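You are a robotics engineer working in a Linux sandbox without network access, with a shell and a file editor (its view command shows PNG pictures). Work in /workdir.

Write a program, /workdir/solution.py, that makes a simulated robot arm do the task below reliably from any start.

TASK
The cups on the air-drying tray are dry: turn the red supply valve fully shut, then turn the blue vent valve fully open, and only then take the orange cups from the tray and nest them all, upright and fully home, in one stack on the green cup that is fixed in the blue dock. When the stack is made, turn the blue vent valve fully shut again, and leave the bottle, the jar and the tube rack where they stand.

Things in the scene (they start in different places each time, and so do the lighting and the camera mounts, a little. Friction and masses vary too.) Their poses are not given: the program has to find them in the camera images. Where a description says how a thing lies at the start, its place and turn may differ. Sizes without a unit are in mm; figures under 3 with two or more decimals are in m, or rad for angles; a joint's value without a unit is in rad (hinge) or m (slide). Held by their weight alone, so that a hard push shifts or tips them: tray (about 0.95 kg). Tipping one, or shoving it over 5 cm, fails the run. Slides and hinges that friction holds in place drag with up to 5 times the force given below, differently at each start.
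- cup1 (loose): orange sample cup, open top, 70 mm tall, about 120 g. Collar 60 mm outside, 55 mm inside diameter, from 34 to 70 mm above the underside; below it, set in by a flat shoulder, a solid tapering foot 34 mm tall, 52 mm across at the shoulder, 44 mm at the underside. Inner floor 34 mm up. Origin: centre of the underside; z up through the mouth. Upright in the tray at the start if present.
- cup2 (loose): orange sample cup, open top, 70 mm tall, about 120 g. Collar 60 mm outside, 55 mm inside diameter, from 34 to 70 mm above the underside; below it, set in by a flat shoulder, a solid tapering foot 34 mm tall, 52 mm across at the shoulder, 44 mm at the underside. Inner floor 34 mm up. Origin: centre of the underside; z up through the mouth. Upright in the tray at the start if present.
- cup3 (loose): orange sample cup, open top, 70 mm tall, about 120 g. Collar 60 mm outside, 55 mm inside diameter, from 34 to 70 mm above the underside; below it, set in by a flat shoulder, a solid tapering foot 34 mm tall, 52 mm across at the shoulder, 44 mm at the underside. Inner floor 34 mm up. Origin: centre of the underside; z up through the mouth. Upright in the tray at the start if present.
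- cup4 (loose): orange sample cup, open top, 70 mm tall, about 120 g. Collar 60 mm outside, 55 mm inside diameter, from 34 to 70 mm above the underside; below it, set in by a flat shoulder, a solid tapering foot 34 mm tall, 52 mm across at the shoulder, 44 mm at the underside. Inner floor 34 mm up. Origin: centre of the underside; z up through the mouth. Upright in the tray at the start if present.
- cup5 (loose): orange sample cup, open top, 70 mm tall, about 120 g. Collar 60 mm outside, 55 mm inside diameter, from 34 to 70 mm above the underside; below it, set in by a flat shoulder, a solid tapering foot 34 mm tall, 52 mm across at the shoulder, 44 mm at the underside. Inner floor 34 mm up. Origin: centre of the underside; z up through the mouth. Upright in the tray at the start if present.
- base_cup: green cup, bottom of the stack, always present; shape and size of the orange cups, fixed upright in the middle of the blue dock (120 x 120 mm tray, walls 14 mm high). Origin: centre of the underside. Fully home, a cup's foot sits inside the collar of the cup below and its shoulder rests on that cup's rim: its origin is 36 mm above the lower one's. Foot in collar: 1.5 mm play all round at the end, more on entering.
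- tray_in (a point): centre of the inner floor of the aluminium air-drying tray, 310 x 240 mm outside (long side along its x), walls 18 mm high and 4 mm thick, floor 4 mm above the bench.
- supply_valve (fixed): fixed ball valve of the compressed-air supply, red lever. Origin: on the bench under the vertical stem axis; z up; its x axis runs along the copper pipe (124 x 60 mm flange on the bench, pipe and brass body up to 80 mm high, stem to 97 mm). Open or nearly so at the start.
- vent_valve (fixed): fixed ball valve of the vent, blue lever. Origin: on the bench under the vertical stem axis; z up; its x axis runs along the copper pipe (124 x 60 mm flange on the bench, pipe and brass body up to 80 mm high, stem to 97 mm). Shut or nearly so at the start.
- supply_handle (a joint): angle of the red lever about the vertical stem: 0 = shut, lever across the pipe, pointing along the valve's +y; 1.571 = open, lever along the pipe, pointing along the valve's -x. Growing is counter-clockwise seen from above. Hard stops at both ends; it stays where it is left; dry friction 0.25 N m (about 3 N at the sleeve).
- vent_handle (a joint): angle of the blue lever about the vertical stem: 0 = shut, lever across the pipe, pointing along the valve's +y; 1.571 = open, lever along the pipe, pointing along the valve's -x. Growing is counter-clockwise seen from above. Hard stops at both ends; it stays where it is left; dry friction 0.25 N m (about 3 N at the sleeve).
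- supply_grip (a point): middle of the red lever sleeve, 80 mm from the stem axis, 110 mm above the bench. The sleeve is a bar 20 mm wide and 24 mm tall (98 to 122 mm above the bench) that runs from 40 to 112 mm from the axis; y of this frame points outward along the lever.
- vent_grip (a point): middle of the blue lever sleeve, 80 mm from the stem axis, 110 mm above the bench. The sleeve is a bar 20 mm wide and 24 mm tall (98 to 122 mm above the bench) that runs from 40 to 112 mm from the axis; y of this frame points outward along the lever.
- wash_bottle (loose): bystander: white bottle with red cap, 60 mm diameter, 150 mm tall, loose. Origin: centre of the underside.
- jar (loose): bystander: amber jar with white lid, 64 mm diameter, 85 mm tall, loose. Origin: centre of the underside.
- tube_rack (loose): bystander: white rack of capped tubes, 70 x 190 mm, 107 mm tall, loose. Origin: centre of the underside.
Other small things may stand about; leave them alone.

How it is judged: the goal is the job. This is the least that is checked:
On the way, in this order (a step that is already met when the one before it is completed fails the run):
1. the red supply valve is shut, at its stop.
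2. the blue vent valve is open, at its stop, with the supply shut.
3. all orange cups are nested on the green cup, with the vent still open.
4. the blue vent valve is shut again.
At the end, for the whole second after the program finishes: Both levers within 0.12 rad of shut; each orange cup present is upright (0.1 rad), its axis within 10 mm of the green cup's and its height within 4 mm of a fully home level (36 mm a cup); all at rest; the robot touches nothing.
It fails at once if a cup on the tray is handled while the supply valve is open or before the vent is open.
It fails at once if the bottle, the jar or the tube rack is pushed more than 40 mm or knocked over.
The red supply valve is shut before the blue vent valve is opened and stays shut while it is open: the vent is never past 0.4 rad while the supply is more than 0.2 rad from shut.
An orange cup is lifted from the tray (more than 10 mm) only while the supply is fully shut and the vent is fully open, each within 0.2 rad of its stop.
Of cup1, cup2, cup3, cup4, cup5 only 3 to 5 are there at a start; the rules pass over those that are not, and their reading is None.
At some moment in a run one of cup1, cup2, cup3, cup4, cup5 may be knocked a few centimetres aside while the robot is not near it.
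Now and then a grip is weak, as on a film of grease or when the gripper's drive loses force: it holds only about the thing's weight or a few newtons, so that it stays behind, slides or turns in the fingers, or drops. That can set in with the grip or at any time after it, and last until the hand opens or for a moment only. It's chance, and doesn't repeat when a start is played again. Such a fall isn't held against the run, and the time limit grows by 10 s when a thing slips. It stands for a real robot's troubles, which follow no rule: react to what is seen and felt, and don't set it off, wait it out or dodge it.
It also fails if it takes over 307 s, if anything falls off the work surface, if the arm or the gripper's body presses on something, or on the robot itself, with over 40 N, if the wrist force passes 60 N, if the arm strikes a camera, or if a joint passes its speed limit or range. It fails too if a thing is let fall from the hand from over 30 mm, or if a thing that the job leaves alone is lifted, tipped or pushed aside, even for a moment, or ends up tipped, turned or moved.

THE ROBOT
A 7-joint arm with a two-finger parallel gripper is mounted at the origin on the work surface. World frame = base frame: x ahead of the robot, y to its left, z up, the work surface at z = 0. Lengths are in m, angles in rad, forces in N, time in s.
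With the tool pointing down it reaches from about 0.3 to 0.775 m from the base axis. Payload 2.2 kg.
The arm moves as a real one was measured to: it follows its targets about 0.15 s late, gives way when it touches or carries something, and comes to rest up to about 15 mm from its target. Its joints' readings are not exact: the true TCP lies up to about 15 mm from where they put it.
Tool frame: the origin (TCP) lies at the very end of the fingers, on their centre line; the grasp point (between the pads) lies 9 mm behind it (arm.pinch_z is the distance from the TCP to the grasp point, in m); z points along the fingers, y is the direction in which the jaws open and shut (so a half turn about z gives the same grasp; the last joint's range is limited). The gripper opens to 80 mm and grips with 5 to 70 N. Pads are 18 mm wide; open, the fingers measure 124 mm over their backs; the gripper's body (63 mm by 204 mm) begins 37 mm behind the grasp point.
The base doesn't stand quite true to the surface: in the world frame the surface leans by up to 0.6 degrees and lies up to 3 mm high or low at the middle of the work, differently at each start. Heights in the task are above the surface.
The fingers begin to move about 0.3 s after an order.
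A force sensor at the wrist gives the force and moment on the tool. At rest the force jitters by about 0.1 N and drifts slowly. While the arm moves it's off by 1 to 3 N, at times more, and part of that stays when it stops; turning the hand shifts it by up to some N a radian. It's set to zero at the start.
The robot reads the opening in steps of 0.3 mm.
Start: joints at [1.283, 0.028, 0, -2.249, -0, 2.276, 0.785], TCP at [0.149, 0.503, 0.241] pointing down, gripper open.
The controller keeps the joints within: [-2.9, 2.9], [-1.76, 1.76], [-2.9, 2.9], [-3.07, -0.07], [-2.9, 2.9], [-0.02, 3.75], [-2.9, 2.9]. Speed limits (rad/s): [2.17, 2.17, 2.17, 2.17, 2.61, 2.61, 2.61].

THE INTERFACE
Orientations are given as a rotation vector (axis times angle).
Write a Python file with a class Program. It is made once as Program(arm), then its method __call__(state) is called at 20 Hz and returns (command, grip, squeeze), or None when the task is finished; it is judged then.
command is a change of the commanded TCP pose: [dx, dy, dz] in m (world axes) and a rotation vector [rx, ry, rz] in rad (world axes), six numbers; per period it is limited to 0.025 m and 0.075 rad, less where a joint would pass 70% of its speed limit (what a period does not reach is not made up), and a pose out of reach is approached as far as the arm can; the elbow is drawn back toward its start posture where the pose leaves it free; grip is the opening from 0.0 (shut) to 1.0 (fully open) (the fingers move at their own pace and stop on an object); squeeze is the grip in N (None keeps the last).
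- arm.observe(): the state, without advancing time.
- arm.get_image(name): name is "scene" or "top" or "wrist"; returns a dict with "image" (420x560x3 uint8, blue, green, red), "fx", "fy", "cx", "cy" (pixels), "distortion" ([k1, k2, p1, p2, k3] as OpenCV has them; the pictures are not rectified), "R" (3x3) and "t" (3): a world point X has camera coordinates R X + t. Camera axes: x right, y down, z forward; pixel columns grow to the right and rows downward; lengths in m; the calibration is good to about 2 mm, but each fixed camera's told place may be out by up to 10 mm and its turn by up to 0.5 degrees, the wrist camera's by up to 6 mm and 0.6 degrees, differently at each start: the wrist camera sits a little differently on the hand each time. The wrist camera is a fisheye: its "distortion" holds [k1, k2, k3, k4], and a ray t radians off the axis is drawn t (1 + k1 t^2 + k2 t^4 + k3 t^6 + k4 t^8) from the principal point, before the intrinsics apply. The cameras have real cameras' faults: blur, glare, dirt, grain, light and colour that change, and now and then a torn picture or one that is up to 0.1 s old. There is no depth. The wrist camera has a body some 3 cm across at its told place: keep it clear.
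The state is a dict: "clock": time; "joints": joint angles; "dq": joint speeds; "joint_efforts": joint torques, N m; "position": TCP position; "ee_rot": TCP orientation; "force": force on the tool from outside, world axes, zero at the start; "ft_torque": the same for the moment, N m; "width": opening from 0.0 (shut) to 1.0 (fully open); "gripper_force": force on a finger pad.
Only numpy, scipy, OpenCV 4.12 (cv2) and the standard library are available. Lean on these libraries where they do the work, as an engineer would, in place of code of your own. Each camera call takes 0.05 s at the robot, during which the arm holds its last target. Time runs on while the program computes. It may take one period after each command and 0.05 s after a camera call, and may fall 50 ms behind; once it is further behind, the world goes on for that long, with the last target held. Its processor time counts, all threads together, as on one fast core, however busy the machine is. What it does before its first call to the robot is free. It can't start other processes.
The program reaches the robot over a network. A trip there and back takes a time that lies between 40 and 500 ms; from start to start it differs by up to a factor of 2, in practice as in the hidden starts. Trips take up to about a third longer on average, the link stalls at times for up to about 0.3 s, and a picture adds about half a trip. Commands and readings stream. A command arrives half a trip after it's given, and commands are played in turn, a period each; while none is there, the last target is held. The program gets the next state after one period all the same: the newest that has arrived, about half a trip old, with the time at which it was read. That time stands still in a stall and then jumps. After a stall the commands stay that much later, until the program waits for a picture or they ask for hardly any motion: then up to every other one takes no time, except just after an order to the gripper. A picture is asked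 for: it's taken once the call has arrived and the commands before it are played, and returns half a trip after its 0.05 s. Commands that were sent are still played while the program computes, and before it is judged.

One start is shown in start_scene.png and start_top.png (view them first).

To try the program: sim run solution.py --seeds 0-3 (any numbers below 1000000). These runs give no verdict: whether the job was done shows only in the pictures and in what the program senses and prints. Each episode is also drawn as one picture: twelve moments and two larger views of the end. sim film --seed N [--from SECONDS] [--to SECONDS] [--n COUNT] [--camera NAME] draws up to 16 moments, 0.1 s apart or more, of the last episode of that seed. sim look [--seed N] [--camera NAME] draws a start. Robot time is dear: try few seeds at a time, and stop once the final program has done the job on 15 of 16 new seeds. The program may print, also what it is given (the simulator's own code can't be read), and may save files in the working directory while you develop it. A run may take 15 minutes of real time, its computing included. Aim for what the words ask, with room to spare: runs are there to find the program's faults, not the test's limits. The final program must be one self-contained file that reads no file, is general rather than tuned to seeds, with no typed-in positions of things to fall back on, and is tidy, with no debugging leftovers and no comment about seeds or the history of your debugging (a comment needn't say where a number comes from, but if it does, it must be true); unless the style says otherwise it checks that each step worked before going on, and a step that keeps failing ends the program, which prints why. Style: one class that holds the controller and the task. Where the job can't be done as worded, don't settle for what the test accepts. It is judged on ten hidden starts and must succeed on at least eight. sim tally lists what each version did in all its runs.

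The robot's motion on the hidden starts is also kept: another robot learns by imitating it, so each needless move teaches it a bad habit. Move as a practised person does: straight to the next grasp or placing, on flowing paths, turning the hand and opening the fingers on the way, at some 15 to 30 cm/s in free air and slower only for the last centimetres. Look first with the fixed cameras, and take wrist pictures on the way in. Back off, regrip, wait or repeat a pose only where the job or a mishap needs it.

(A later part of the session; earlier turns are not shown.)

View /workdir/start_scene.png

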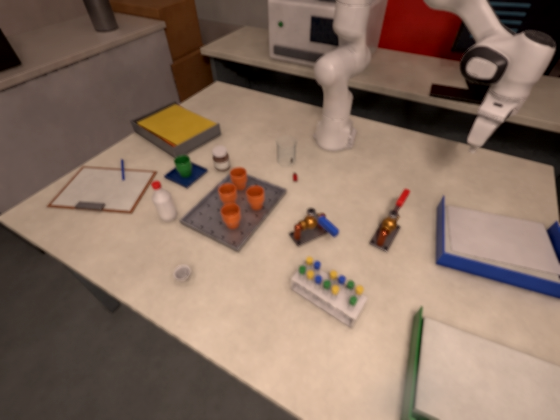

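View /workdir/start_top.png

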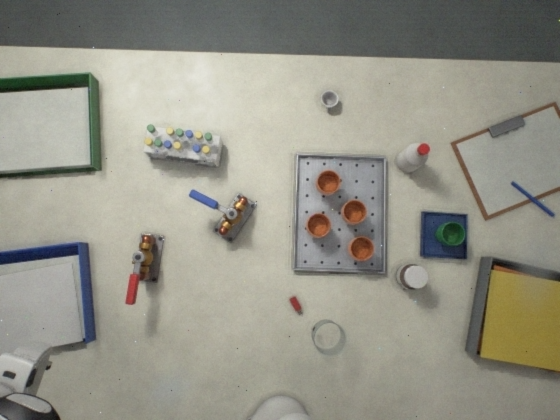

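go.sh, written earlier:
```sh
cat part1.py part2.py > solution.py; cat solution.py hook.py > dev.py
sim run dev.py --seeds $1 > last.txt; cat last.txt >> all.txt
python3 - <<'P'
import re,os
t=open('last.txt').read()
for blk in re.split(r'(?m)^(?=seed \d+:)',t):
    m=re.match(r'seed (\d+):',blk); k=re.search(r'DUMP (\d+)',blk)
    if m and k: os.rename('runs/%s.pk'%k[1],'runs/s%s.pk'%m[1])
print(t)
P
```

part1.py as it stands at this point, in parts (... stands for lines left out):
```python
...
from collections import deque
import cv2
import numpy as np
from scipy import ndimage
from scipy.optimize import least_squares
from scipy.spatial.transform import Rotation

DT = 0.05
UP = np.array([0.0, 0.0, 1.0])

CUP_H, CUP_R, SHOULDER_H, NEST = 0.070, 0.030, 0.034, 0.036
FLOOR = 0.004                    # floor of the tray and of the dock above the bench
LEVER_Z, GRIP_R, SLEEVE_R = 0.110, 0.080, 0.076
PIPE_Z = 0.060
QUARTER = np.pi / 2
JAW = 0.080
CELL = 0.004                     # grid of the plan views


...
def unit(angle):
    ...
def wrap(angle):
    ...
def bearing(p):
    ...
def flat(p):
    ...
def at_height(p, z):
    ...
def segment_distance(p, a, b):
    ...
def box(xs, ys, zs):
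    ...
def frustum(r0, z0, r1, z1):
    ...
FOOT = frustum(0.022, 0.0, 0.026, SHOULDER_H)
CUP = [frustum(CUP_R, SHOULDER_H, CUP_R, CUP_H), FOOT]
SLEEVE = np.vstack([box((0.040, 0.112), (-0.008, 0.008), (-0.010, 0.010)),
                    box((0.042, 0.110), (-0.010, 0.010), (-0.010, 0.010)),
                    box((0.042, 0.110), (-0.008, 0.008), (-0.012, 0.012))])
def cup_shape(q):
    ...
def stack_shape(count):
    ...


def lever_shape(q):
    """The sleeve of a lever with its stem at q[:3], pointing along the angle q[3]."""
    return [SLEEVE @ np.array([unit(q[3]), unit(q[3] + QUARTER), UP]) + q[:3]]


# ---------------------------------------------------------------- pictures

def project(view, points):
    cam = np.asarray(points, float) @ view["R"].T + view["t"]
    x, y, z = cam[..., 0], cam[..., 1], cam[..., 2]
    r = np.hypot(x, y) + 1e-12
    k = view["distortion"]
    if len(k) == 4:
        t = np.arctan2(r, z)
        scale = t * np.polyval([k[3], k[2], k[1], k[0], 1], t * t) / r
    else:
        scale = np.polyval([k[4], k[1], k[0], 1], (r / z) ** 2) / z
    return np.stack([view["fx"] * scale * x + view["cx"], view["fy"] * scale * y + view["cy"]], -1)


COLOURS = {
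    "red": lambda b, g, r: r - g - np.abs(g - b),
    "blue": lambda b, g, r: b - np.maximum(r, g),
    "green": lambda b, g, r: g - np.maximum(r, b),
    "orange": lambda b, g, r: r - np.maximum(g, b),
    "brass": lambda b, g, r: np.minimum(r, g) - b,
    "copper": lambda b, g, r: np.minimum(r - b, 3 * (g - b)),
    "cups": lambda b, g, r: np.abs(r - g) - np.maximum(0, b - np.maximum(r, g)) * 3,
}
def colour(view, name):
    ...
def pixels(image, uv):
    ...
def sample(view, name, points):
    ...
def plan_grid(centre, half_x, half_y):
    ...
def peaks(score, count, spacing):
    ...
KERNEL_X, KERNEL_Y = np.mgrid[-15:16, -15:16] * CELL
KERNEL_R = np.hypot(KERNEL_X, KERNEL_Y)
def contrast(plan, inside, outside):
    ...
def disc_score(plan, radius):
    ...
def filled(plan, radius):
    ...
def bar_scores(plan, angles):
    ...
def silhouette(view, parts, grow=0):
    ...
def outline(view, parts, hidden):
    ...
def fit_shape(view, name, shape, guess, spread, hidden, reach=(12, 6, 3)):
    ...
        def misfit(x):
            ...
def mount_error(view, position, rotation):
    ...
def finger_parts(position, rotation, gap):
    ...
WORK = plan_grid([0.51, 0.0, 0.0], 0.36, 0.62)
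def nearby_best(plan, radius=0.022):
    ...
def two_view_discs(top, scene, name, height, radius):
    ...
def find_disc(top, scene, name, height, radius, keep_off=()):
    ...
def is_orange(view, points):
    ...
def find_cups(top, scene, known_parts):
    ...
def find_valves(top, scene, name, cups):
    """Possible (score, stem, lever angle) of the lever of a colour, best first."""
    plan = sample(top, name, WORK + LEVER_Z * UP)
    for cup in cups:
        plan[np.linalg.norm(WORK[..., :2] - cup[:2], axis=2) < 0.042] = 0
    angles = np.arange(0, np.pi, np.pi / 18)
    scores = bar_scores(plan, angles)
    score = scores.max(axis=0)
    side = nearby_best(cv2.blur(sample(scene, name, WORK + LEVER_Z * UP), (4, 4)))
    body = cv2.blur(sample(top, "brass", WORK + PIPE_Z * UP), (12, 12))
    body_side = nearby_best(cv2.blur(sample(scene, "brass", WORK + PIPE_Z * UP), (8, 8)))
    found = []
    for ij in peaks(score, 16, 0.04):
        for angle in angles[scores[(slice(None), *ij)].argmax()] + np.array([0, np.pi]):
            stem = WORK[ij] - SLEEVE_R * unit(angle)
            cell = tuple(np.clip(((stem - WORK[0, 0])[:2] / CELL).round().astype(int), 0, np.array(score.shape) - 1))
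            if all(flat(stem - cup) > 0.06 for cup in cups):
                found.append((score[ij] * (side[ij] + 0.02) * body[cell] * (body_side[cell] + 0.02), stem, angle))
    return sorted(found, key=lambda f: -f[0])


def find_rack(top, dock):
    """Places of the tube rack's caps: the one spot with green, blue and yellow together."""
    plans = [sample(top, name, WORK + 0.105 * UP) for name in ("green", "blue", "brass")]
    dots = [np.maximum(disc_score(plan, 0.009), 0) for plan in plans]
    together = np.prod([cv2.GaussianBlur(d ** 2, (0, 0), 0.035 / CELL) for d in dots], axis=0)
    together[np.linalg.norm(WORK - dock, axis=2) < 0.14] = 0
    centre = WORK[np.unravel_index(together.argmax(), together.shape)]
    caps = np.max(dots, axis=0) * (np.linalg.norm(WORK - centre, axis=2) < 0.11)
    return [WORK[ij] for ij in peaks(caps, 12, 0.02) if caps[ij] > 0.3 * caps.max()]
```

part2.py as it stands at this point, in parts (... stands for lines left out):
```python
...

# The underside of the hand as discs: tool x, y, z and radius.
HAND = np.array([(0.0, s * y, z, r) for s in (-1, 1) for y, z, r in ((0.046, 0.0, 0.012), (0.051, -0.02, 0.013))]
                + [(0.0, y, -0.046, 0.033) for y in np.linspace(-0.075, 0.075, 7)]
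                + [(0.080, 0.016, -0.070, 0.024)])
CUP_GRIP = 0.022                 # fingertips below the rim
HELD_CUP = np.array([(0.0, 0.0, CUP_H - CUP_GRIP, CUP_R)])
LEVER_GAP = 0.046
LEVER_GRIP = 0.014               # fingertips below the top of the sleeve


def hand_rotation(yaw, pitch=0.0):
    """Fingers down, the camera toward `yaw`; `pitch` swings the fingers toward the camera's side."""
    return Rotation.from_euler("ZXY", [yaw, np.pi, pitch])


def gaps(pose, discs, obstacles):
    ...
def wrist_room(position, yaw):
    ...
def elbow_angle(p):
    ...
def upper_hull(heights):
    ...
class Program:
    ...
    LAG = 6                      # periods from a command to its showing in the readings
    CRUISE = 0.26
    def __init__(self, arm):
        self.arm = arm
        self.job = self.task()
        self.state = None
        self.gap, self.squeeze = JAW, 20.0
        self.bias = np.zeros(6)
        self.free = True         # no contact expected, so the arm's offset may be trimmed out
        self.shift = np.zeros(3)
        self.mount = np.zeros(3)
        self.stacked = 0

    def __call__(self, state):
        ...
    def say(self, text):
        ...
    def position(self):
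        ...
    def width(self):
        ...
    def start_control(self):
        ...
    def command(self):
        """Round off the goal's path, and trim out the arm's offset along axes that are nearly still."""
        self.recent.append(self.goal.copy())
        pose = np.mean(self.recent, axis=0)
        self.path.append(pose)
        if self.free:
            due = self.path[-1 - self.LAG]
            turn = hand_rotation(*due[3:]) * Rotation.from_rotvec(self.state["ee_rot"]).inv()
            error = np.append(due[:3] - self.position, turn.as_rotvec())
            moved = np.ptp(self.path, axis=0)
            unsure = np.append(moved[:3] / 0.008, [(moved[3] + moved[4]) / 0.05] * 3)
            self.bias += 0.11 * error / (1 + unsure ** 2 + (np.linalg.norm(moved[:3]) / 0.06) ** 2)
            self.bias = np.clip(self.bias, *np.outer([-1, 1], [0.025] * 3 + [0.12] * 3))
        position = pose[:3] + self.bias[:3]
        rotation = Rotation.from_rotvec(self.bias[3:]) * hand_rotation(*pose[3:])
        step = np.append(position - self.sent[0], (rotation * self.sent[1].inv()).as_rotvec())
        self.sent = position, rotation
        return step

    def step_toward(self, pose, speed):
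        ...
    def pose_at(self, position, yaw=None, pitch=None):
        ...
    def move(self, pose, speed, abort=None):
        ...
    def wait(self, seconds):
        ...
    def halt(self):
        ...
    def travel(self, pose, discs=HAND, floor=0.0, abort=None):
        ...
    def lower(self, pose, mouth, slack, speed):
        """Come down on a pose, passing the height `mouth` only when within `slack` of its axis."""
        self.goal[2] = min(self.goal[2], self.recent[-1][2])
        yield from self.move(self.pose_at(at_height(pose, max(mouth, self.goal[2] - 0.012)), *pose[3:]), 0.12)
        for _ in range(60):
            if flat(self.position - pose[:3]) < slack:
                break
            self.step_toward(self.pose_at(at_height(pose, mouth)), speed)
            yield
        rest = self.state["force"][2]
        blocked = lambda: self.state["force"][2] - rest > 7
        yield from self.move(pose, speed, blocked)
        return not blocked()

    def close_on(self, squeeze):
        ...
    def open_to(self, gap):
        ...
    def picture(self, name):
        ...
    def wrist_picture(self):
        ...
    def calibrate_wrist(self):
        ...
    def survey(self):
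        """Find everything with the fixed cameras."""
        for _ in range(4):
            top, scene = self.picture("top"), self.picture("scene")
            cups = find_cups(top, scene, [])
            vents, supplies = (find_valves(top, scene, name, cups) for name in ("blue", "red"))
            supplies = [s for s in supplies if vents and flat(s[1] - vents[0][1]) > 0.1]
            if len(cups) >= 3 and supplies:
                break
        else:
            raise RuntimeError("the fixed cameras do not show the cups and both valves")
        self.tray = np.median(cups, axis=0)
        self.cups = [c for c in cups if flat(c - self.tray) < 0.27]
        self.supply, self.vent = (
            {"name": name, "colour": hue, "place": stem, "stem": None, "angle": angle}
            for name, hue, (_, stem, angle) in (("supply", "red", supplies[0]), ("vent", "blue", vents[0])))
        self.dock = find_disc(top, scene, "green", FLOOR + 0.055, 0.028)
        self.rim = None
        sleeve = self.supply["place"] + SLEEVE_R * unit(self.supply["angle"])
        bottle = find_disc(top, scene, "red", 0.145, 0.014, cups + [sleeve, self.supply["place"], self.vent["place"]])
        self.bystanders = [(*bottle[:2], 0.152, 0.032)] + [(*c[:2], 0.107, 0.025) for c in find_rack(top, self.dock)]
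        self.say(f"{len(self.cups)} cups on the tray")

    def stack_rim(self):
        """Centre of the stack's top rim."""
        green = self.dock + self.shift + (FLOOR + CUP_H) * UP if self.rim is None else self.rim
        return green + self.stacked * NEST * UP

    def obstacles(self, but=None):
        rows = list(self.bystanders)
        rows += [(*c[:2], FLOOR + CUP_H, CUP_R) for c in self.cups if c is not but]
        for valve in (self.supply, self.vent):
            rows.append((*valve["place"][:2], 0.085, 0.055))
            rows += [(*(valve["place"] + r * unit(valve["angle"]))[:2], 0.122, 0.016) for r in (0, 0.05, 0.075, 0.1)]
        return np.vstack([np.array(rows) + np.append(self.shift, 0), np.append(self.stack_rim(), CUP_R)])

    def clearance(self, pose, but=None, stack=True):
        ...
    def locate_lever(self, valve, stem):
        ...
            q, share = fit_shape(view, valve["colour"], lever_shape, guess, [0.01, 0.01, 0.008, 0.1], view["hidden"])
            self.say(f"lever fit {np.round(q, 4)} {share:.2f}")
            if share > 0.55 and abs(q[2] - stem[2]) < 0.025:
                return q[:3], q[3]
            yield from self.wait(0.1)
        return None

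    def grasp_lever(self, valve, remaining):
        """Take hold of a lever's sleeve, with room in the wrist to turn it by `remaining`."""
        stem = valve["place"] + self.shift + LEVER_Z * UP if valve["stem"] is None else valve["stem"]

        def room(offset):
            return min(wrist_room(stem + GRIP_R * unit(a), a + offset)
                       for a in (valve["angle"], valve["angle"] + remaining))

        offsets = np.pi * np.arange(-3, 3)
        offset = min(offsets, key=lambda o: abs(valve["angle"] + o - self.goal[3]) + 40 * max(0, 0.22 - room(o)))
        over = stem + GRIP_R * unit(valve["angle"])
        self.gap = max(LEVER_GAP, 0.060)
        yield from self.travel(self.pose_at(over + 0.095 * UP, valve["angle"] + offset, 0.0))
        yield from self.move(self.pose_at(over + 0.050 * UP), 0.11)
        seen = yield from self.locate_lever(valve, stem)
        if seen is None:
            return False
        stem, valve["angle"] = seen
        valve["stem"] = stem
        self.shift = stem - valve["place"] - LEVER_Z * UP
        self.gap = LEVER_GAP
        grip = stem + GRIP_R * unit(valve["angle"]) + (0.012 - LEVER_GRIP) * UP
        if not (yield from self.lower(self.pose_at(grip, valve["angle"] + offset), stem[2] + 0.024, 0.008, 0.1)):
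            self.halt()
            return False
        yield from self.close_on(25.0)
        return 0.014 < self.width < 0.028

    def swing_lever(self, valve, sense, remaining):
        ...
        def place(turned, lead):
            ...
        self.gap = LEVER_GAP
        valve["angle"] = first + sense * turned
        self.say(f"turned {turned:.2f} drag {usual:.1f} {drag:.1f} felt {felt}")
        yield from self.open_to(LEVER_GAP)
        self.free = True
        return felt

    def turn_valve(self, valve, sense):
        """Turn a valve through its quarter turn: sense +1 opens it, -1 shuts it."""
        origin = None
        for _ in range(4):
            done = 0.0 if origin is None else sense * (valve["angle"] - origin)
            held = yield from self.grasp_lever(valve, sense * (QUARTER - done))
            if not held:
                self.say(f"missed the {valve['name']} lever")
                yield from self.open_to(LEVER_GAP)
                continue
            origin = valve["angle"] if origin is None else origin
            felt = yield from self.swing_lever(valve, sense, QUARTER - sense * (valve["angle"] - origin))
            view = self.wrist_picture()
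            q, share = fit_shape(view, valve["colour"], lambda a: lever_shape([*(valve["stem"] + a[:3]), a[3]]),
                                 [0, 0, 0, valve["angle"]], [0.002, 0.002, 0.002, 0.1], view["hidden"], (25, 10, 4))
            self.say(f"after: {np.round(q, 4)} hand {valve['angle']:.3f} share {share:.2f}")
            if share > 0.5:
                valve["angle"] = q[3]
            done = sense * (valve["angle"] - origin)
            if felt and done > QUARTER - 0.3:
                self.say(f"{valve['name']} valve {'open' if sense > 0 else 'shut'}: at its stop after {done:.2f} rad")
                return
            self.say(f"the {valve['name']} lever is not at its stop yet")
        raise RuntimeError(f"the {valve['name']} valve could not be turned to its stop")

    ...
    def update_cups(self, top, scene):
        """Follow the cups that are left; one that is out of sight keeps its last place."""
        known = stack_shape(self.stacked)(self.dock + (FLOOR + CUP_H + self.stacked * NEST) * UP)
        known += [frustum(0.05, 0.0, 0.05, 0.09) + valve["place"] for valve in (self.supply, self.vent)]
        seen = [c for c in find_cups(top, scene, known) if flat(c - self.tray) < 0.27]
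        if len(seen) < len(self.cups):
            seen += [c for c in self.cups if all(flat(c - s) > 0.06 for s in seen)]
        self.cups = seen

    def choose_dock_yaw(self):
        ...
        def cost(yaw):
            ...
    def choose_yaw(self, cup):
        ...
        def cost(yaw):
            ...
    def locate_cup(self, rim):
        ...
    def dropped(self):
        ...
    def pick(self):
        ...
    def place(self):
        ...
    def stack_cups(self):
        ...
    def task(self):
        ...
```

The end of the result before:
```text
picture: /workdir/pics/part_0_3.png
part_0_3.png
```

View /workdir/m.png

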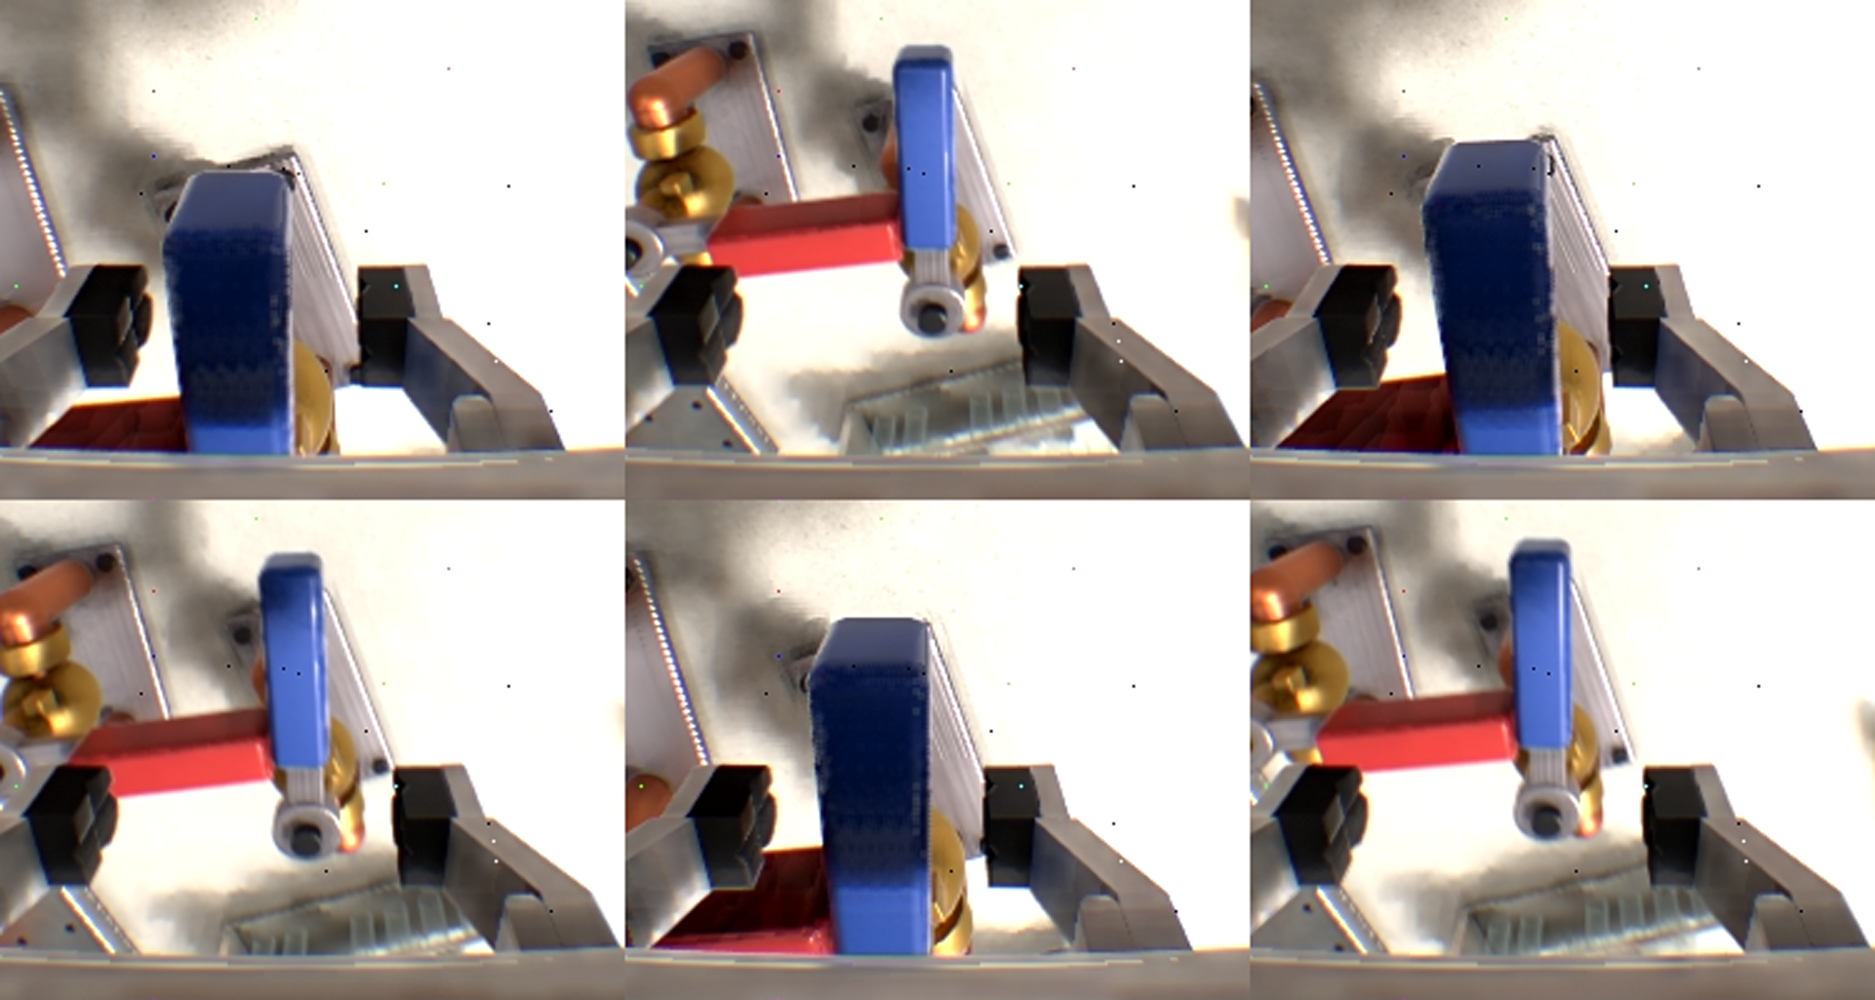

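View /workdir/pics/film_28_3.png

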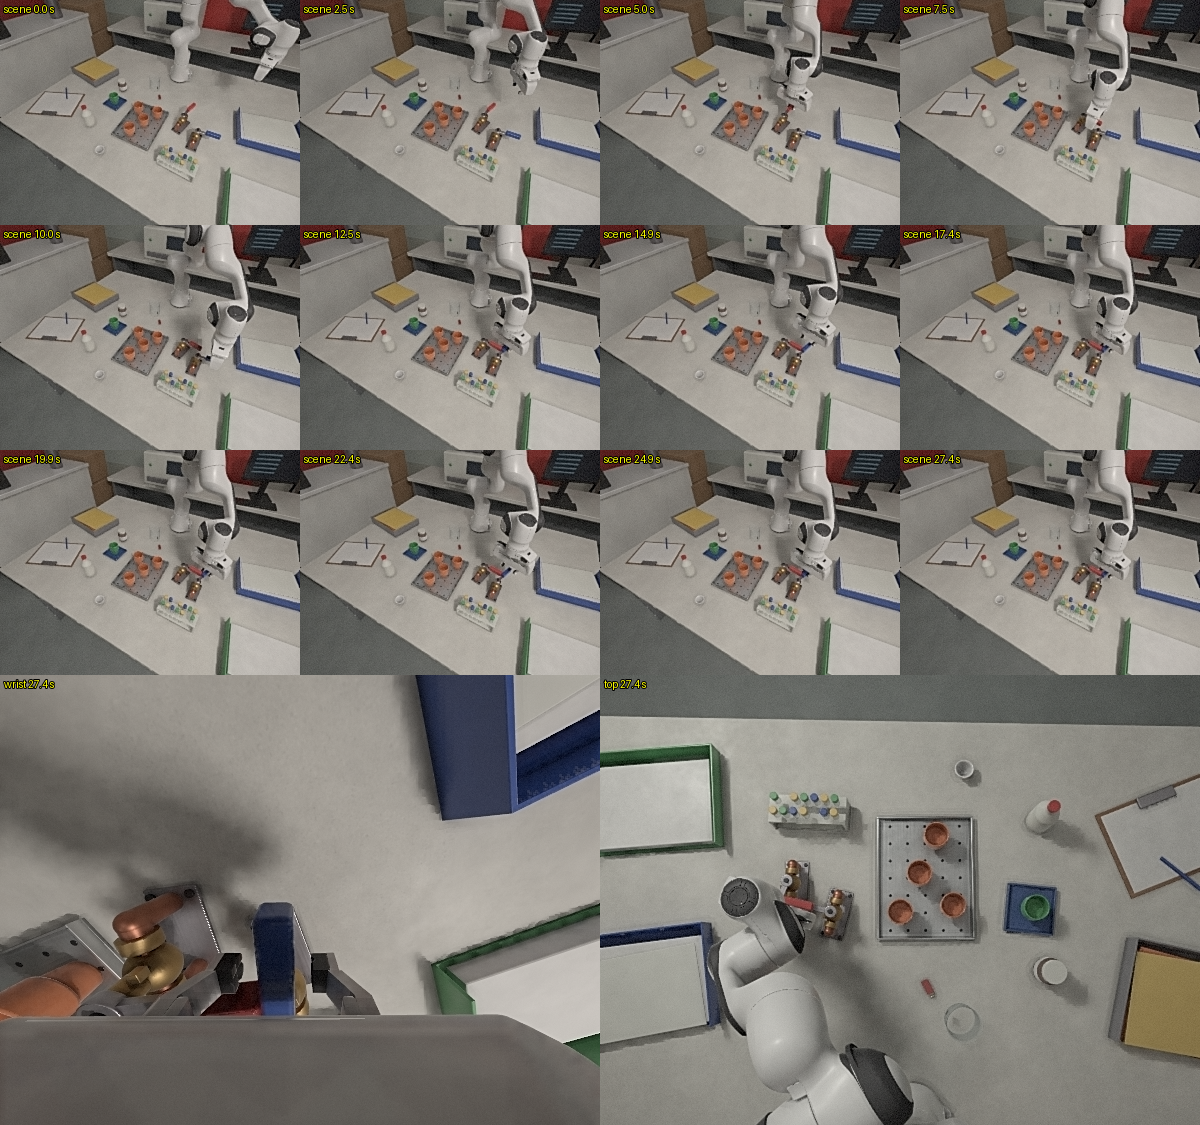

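```bash
cd /workdir; cat > t3.py <<'E'
from part1 import *
import pickle,time
np.set_printoptions(precision=0,suppress=True,linewidth=200)
def pts(st,a,r0=0,r1=.112): return np.array([st+r*unit(a)+w*unit(a+QUARTER) for r in np.linspace(r0,r1,20) for w in(-.01,.01)])
def fing(st,a,r): return np.array([st+(r+x)*unit(a)+w*unit(a+QUARTER) for x in(-.01,0,.01) for w in(-.025,-.018,.018,.025)])
def D(A,B): return np.linalg.norm(A[:,None]-B,axis=2).min()*1e3
for s in range(24):
    d=pickle.load(open('d0/s%d.pk'%s,'rb')); T,S=d['top'],d['scene']
    cups=find_cups(T,S,[])
    red=find_valves(T,S,'red',cups); blue=find_valves(T,S,'blue',cups)
    b=blue[0]; red=[r for r in red if flat(r[1]-b[1])>.1]; r=red[0]
    sw=np.linspace(0,1.53,30)
    R=pts(r[1],r[2]-1.53); B=pts(b[1],b[2]); rack=np.array(find_rack(T,find_disc(T,S,'green',.06,.028)))
    print(s,'lever-lever',np.array([min(D(pts(r[1],r[2]-a),B) for a in sw),min(D(pts(b[1],b[2]+a),R) for a in sw)]),
      'fingers red',np.array([min(D(fing(r[1],r[2]-a,g),np.vstack([B,rack])) for a in sw) for g in(.06,.08,.1)]),'blue',np.array([min(D(fing(b[1],b[2]+a,g),np.vstack([R,rack])) for a in sw) for g in(.06,.08,.1)]))
E
python3 t3.py
```

```text
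0 lever-lever [128.  58.] fingers red [121. 130. 141.] blue [26.  7.  3.]
1 lever-lever [144. 241.] fingers red [15.  3.  2.] blue [228. 235. 244.]
2 lever-lever [32. 32.] fingers red [70. 51. 32.] blue [ 77.  96. 116.]
3 lever-lever [15.  2.] fingers red [52. 33. 14.] blue [ 5. 24. 43.]
4 lever-lever [163. 110.] fingers red [151. 156. 164.] blue [96. 95. 93.]
5 lever-lever [ 98. 188.] fingers red [136. 117.  98.] blue [189. 197. 207.]
6 lever-lever [ 81. 148.] fingers red [119. 100.  81.] blue [149. 141. 134.]
7 lever-lever [249. 184.] fingers red [249. 258. 268.] blue [119. 109.  98.]
8 lever-lever [ 58. 137.] fingers red [96. 77. 57.] blue [131. 127. 123.]
9 lever-lever [ 71. 115.] fingers red [109.  90.  70.] blue [105. 101. 100.]
10 lever-lever [47. 34.] fingers red [42. 33. 32.] blue [72. 53. 34.]
11 lever-lever [170.  77.] fingers red [193. 207. 221.] blue [116.  96.  77.]
12 lever-lever [ 39. 135.] fingers red [77. 58. 38.] blue [120. 120. 120.]
13 lever-lever [ 88. 188.] fingers red [64. 55. 47.] blue [195. 204. 213.]
14 lever-lever [ 27. 130.] fingers red [66. 47. 27.] blue [131. 122. 116.]
15 lever-lever [ 98. 169.] fingers red [105.  98.  91.] blue [186. 200. 215.]
16 lever-lever [114. 211.] fingers red [85. 83. 76.] blue [198. 197. 196.]
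17 lever-lever [52. 14.] fingers red [55. 71. 89.] blue [52. 33. 14.]
18 lever-lever [145. 247.] fingers red [72. 63. 56.] blue [257. 267. 276.]
19 lever-lever [ 96. 100.] fingers red [123. 140. 158.] blue [138. 119.  99.]
20 lever-lever [102. 179.] fingers red [112. 117. 101.] blue [165. 164. 164.]
21 lever-lever [ 73. 114.] fingers red [45. 65. 72.] blue [137. 154. 171.]
22 lever-lever [66. 44.] fingers red [51. 56. 68.] blue [83. 64. 44.]
23 lever-lever [153. 253.] fingers red [72. 64. 60.] blue [279. 294. 310.]
```

```bash
cd /workdir; cat > t4.py <<'E'
from part1 import *
import pickle,time
out=[]
for s in (0,1,10,17,21,22):
    d=pickle.load(open('d0/s%d.pk'%s,'rb')); T,S=d['top'],d['scene']
    cups=find_cups(T,S,[])
    red=find_valves(T,S,'red',cups); blue=find_valves(T,S,'blue',cups)
    b=blue[0]; red=[r for r in red if flat(r[1]-b[1])>.1]; r=red[0]
    K=5; o=cv2.resize(cv2.convertScaleAbs(T['image'],alpha=170/np.median(T['image'])),None,fx=K,fy=K,interpolation=cv2.INTER_CUBIC)
    for st,a in((r[1],r[2]-1.53),(b[1],b[2]),(b[1],b[2]+1.53)):
        P=np.array([st+x*unit(a)+w*unit(a+QUARTER)+.105*UP for x,w in((0,-.01),(.112,-.01),(.112,.01),(0,.01))])
        cv2.polylines(o,[((project(T,P)+.5)*K).astype(np.int32)],True,(0,255,255))
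    out.append(o[90*K:230*K,120*K:250*K])
cv2.imwrite('m.png',np.vstack([np.hstack(out[:3]),np.hstack(out[3:])]))
E
python3 t4.py
```

View /workdir/m.png

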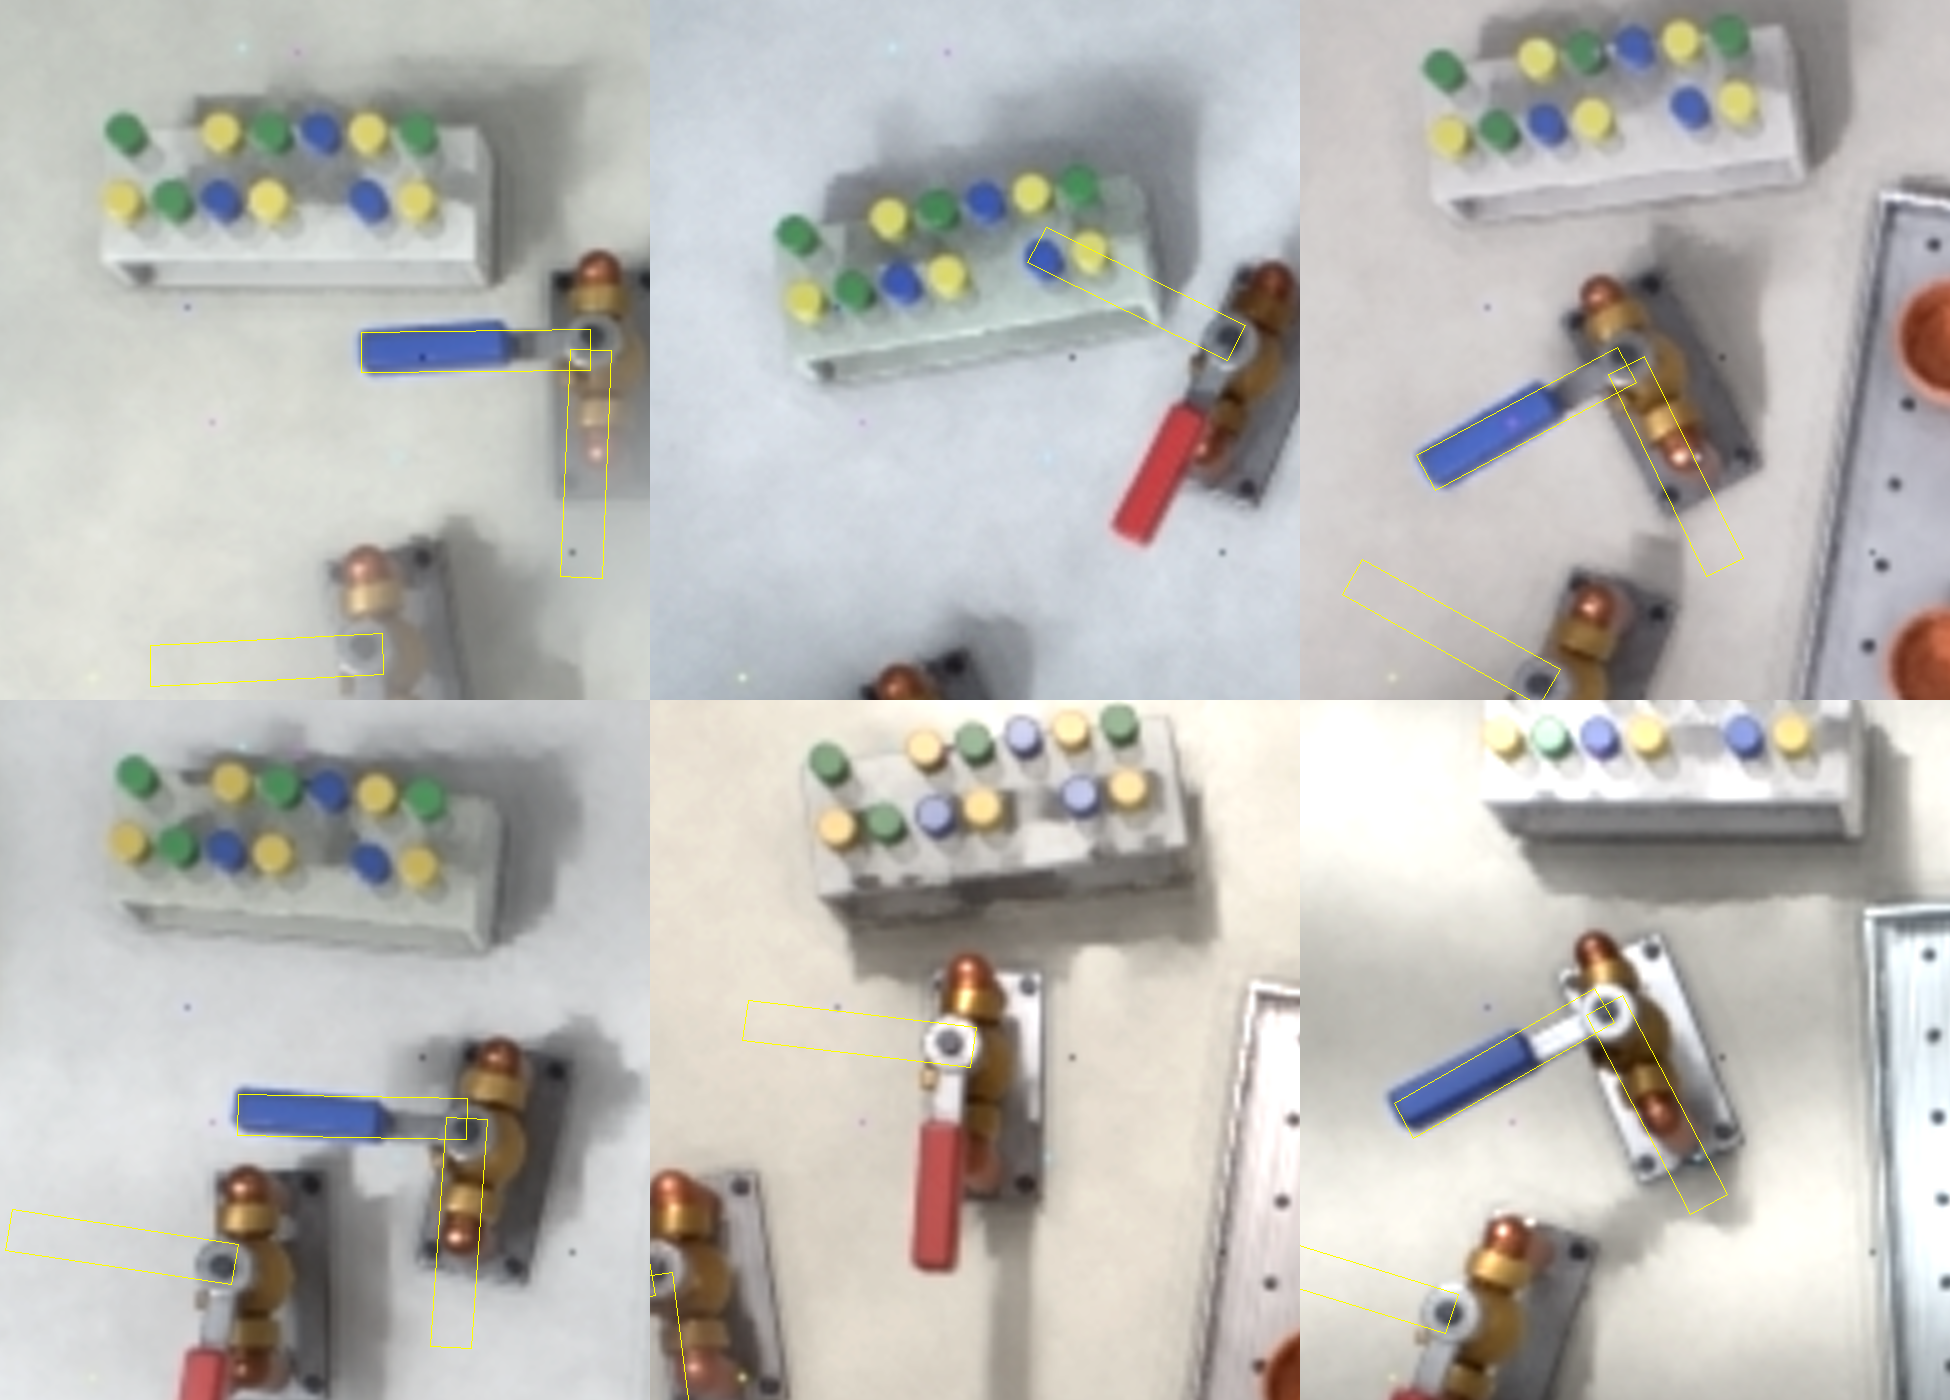

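```bash
cd /workdir; python3 - <<'E'
s=open('part1.py').read()
s=s.replace('''body = cv2.blur(sample(top, "brass", WORK + PIPE_Z * UP), (12, 12))''','''body = nearby_best(np.maximum(disc_score(sample(top, "brass", WORK + PIPE_Z * UP), 0.032), 0), 0.009)''')
s=s.replace('''def find_rack(top, dock):
    """Places of the tube rack's caps: the one spot with green, blue and yellow together."""
    plans = [sample(top, name, WORK + 0.105 * UP) for name in ("green", "blue", "brass")]
    dots = [np.maximum(disc_score(plan, 0.009), 0) for plan in plans]
''','''def find_rack(top, known_parts):
    """Places of the tube rack's caps: the one spot with green, blue and yellow dots together."""
    uv = project(top, WORK + 0.102 * UP)
    clear = 1 - silhouette(top, known_parts, 2)
    plans = [pixels(colour(top, name) * clear, uv) for name in ("green", "blue", "brass")]
    dots = [np.maximum(disc_score(plan, 0.009), 0) for plan in plans]
''').replace('''    together[np.linalg.norm(WORK - dock, axis=2) < 0.14] = 0
''','')
s=s.replace('''    "copper": lambda b, g, r: np.minimum(r - b, 3 * (g - b)),
''','')
s=s.replace('''# ---------------------------------------------------------------- pictures''','''def valve_shape(place, angle):
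    return [frustum(0.055, 0.0, 0.055, 0.080) + place] + lever_shape([*(place + LEVER_Z * UP), angle])


# ---------------------------------------------------------------- pictures''')
s=s.replace("LEVER_Z, GRIP_R, SLEEVE_R = 0.110, 0.080, 0.076","LEVER_Z, SLEEVE_R = 0.110, 0.076     # middle of a lever's sleeve: height, and distance from the stem")
open('part1.py','w').write(s)

s=open('part2.py').read()
s=s.replace('''        self.bystanders = [(*bottle[:2], 0.152, 0.032)] + [(*c[:2], 0.107, 0.025) for c in find_rack(top, self.dock)]
''','''        caps = find_rack(top, self.valve_parts() + [frustum(0.09, 0.0, 0.09, 0.07) + self.dock])
        self.bystanders = [(*bottle[:2], 0.150, 0.032)] + [(*c[:2], 0.107, 0.012) for c in caps]
''').replace('''    def stack_rim(self):''','''    def valve_parts(self):
        return [part for valve in (self.supply, self.vent) for part in valve_shape(valve["place"], valve["angle"])]

    def stack_rim(self):''').replace('''        known += [frustum(0.05, 0.0, 0.05, 0.09) + valve["place"] for valve in (self.supply, self.vent)]
''','''        known += self.valve_parts()
''')
s=s.replace('''            rows.append((*valve["place"][:2], 0.085, 0.055))
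            rows += [(*(valve["place"] + r * unit(valve["angle"]))[:2], 0.122, 0.016) for r in (0, 0.05, 0.075, 0.1)]
''','''            if valve is not but:
                rows.append((*valve["place"][:2], 0.080, 0.055))
                rows += [(*(valve["place"] + r * unit(valve["angle"]))[:2], 0.122, 0.013) for r in (0, 0.05, 0.075, 0.1)]
''')
# gate on tracking error
s=s.replace('''            moved = np.ptp(self.path, axis=0)
''','''            self.off_path = flat(error)
            moved = np.ptp(self.path, axis=0)
''').replace("if flat(self.position - pose[:3]) < slack:","if self.off_path < slack and flat(self.path[-3] - pose) < 2 * slack:").replace("        self.stacked = 0\n","        self.stacked = 0\n        self.off_path = 0.0\n")
a=s.index('    def grasp_lever('); b=s.index('    def turn_valve(')
s=s[:a]+'''    def choose_hold(self, valve, stem, remaining):
        """Where to hold a lever so that the fingers clear its neighbours through the whole turn:
        the distance from the stem, and the fingertips' height above the sleeve's middle."""
        obstacles = self.obstacles(valve)
        fingers = np.array([(0.0, y, 0.0, 0.012) for y in (-0.028, 0.028)])

        def cost(hold):
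            radius, rise = hold
            poses = [np.array([*(stem + radius * unit(a) + rise * UP), a, 0.0])
                     for a in valve["angle"] + np.linspace(0, remaining, 9)]
            room = min(np.maximum(*gaps(p, fingers, obstacles)).min() for p in poses)
            reach = max(flat(p) for p in poses)
            return abs(radius - 0.088) + 2 * rise + 10 * max(0, 0.012 - room) + 3 * max(0, reach - 0.755)

        return min(((r, h) for r in (0.058, 0.073, 0.088, 0.100) for h in (-0.003, 0.003)), key=cost)

    def grasp_lever(self, valve, remaining):
        """Take hold of a lever's sleeve, with room in the wrist to turn it by `remaining`."""
        stem = valve["place"] + self.shift + LEVER_Z * UP if valve["stem"] is None else valve["stem"]
        radius, rise = self.choose_hold(valve, stem, remaining)

        def cost(offset):
            room = min(wrist_room(stem + radius * unit(a), a + offset)
                       for a in (valve["angle"], valve["angle"] + remaining))
            return abs(valve["angle"] + offset - self.goal[3]) + 40 * max(0, 0.22 - room)

        offset = min(np.pi * np.arange(-3, 3), key=cost)
        over = stem + radius * unit(valve["angle"])
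        self.gap = LEVER_GAP
        yield from self.travel(self.pose_at(over + 0.095 * UP, valve["angle"] + offset, 0.0))
        yield from self.move(self.pose_at(over + 0.055 * UP), 0.11)
        seen = yield from self.locate_lever(valve, stem)
        if seen is None:
            return False
        stem, valve["angle"] = seen
        valve["stem"] = stem
        self.shift = stem - valve["place"] - LEVER_Z * UP
        grip = stem + radius * unit(valve["angle"]) + rise * UP
        if not (yield from self.lower(self.pose_at(grip, valve["angle"] + offset), stem[2] + 0.022, 0.007, 0.1)):
            self.halt()
            return False
        yield from self.close_on(30.0)
        return 0.014 < self.width < 0.028

    def swing_lever(self, valve, sense, remaining):
        """Turn the held lever until it meets its stop, due within `remaining`; True if it was felt."""
        stem, first = valve["stem"], valve["angle"]
        start, radius = bearing(self.goal[:3] - stem), flat(self.goal[:3] - stem)
        height, yaw = self.goal[2:4]
        zero, twist_zero = self.state["force"].copy(), self.state["ft_torque"][2]
        self.free = False
        ahead, drags, track, felt = 0.0, [], deque(maxlen=4), False

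        def on_arc(angle, lead):
            a = start + sense * angle
            point = stem + radius * (unit(a) + sense * lead * unit(a + QUARTER))
            return self.pose_at(at_height(point, height), yaw + sense * angle)

        for _ in range(240):
            arm = self.position - stem
            turned = sense * wrap(bearing(arm) - start)
            force = self.state["force"] - zero
            drag = -sense * (np.cross(arm, force)[2] + self.state["ft_torque"][2] - twist_zero) / radius
            track.append((self.state["clock"], turned, self.width))
            (t0, a0, w0), (t1, a1, w1) = track[0], track[-1]
            rate = (a1 - a0) / max(t1 - t0, DT)
            if rate > 0.3:
                drags.append(drag)
            usual = np.median(drags) if len(drags) > 3 else 17.0
            if drag > usual + 6 and rate < 0.2 and w1 - w0 < 0.001:
                felt = True
                break
            if np.linalg.norm(force) > 38 or turned > remaining + 0.6:
                break
            pace = 0.4 if turned + 0.45 * rate > remaining - 0.22 else 1.05
            ahead = min(ahead + pace * DT, turned + 0.9)
            # The hand's turn keeps step with the lever; the rest of the lead pushes along the tangent.
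            angle = min(ahead, turned + 0.42 * max(pace, rate) + 0.05)
            self.goal = on_arc(angle, ahead - angle)
            yield
        self.goal = on_arc(turned, 0.03)
        self.gap = LEVER_GAP
        valve["angle"] = first + sense * turned
        self.say(f"turned {turned:.2f} drag {usual:.1f} {drag:.1f} felt {felt} r {radius:.3f}")
        yield from self.open_to(LEVER_GAP)
        self.free = True
        return felt

'''+s[b:]
s=s.replace("LEVER_GRIP = 0.014               # fingertips below the top of the sleeve\n","").replace("LEVER_GAP = 0.046","LEVER_GAP = 0.048")
open('part2.py','w').write(s)
E
bash go.sh 4
```

```text
seed 4: ran (68.32 s, 0.63 s of it while the program computed)
  peaks (forces smoothed over 0.04 s; joint_speed as a share of its limit): {'wrist_N': 34.42, 'joint_speed': 0.58}
  printed:
       0.5 s  5 cups on the tray
       3.1 s  lever fit [0.4732 0.3141 0.1122 2.7221] 1.00
       6.8 s  turned 1.36 drag 4.3 23.1 felt True r 0.088
       8.0 s  after: [-0.0141 -0.0031 -0.0054  1.2673] hand 1.362 share 0.93
       8.0 s  supply valve shut: at its stop after 1.45 rad
       9.8 s  lever fit [0.6537 0.1687 0.1108 1.6198] 0.92
      13.4 s  turned 1.44 drag 10.9 28.5 felt True r 0.088
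      14.3 s  after: [7.80e-03 3.90e-03 1.70e-03 3.12e+00] hand 3.062 share 1.00
      14.3 s  vent valve open: at its stop after 1.50 rad
      16.7 s  cup fit [ 0.536  -0.2042  0.0586] [ 0.0143 -0.0049 -0.0162] 0.43
      17.0 s  cup fit [ 0.5205 -0.1952  0.0817] [-0.0012  0.004   0.0069] 0.81
      18.7 s  held [-0.0015  0.0027 -0.0209] 0.37 width 0.0595 force 29.9
      20.8 s  stack fit [ 0.5273 -0.4235  0.0859] [0.0028 0.0038 0.0042] 0.95
      21.5 s  seat [-0.0014  0.0013  0.0317] force [-0.9  1.2 12.3]
      22.3 s  placed fit [ 0.0012  0.0002 -0.0022] 0.59
      24.2 s  cup fit [ 0.6497 -0.195   0.0832] [-0.0028 -0.0037  0.0015] 0.95
      26.0 s  held [ 0.0026 -0.001  -0.022 ] 0.81 width 0.0595 force 30.0
      28.2 s  stack fit [ 0.5263 -0.4245  0.1211] [-0.001  -0.0011 -0.0007] 0.92
      30.2 s  seat [ 0.0041 -0.0023 -0.0027] force [0.6 0.2 2.4]
      31.0 s  placed fit [-0.      0.0011  0.0021] 0.75
      33.3 s  cup fit [ 0.5898 -0.1112  0.0801] [ 0.0001 -0.0002 -0.0031] 0.89
      35.0 s  held [ 0.0006 -0.0002 -0.0192] 0.64 width 0.0604 force 30.0
      37.7 s  stack fit [ 0.5261 -0.425   0.1573] [-0.0012 -0.0015 -0.0006] 0.80
      39.0 s  seat [ 0.0012 -0.0007 -0.0034] force [-2.6  0.3  8.2]
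      39.8 s  placed fit [-0.0005  0.     -0.0006] 0.77
      42.2 s  cup fit [ 0.493  -0.0648  0.0803] [0.0032 0.0024 0.0002] 0.93
      44.3 s  held [ 0.0025 -0.0003 -0.0209] 0.76 width 0.0598 force 29.8
      47.0 s  stack fit [ 0.5261 -0.4255  0.1931] [-0.0012 -0.0021 -0.0008] 0.81
      48.2 s  seat [-0.0001  0.0003 -0.0026] force [-0.7 -0.   2.1]
      49.0 s  placed fit [-0.0007 -0.0003 -0.0016] 0.69
      51.6 s  cup fit [ 0.6963 -0.0938  0.0825] [-0.0006 -0.001   0.0022] 0.96
      53.2 s  held [ 0.0025 -0.0008 -0.0203] 0.85 width 0.0604 force 30.0
      56.0 s  stack fit [ 0.5256 -0.4263  0.2296] [-0.0017 -0.0028 -0.0003] 0.73
      57.3 s  seat [ 0.0008 -0.0012 -0.0022] force [-0.3 -0.5  4.4]
      58.1 s  placed fit [-0.0007 -0.0012 -0.0028] 0.65
      61.4 s  lever fit [0.6618 0.1723 0.1115 3.1373] 1.00
      65.1 s  turned 1.50 drag 12.8 26.7 felt True r 0.088
      66.0 s  after: [-0.0117 -0.0061 -0.0054  1.5504] hand 1.634 share 0.89
      66.0 s  vent valve shut: at its stop after 1.59 rad
      66.9 s  done
    DUMP 70711574
seed 4 drawn, picture: /workdir/pics/film_29_4.png
1 run
```

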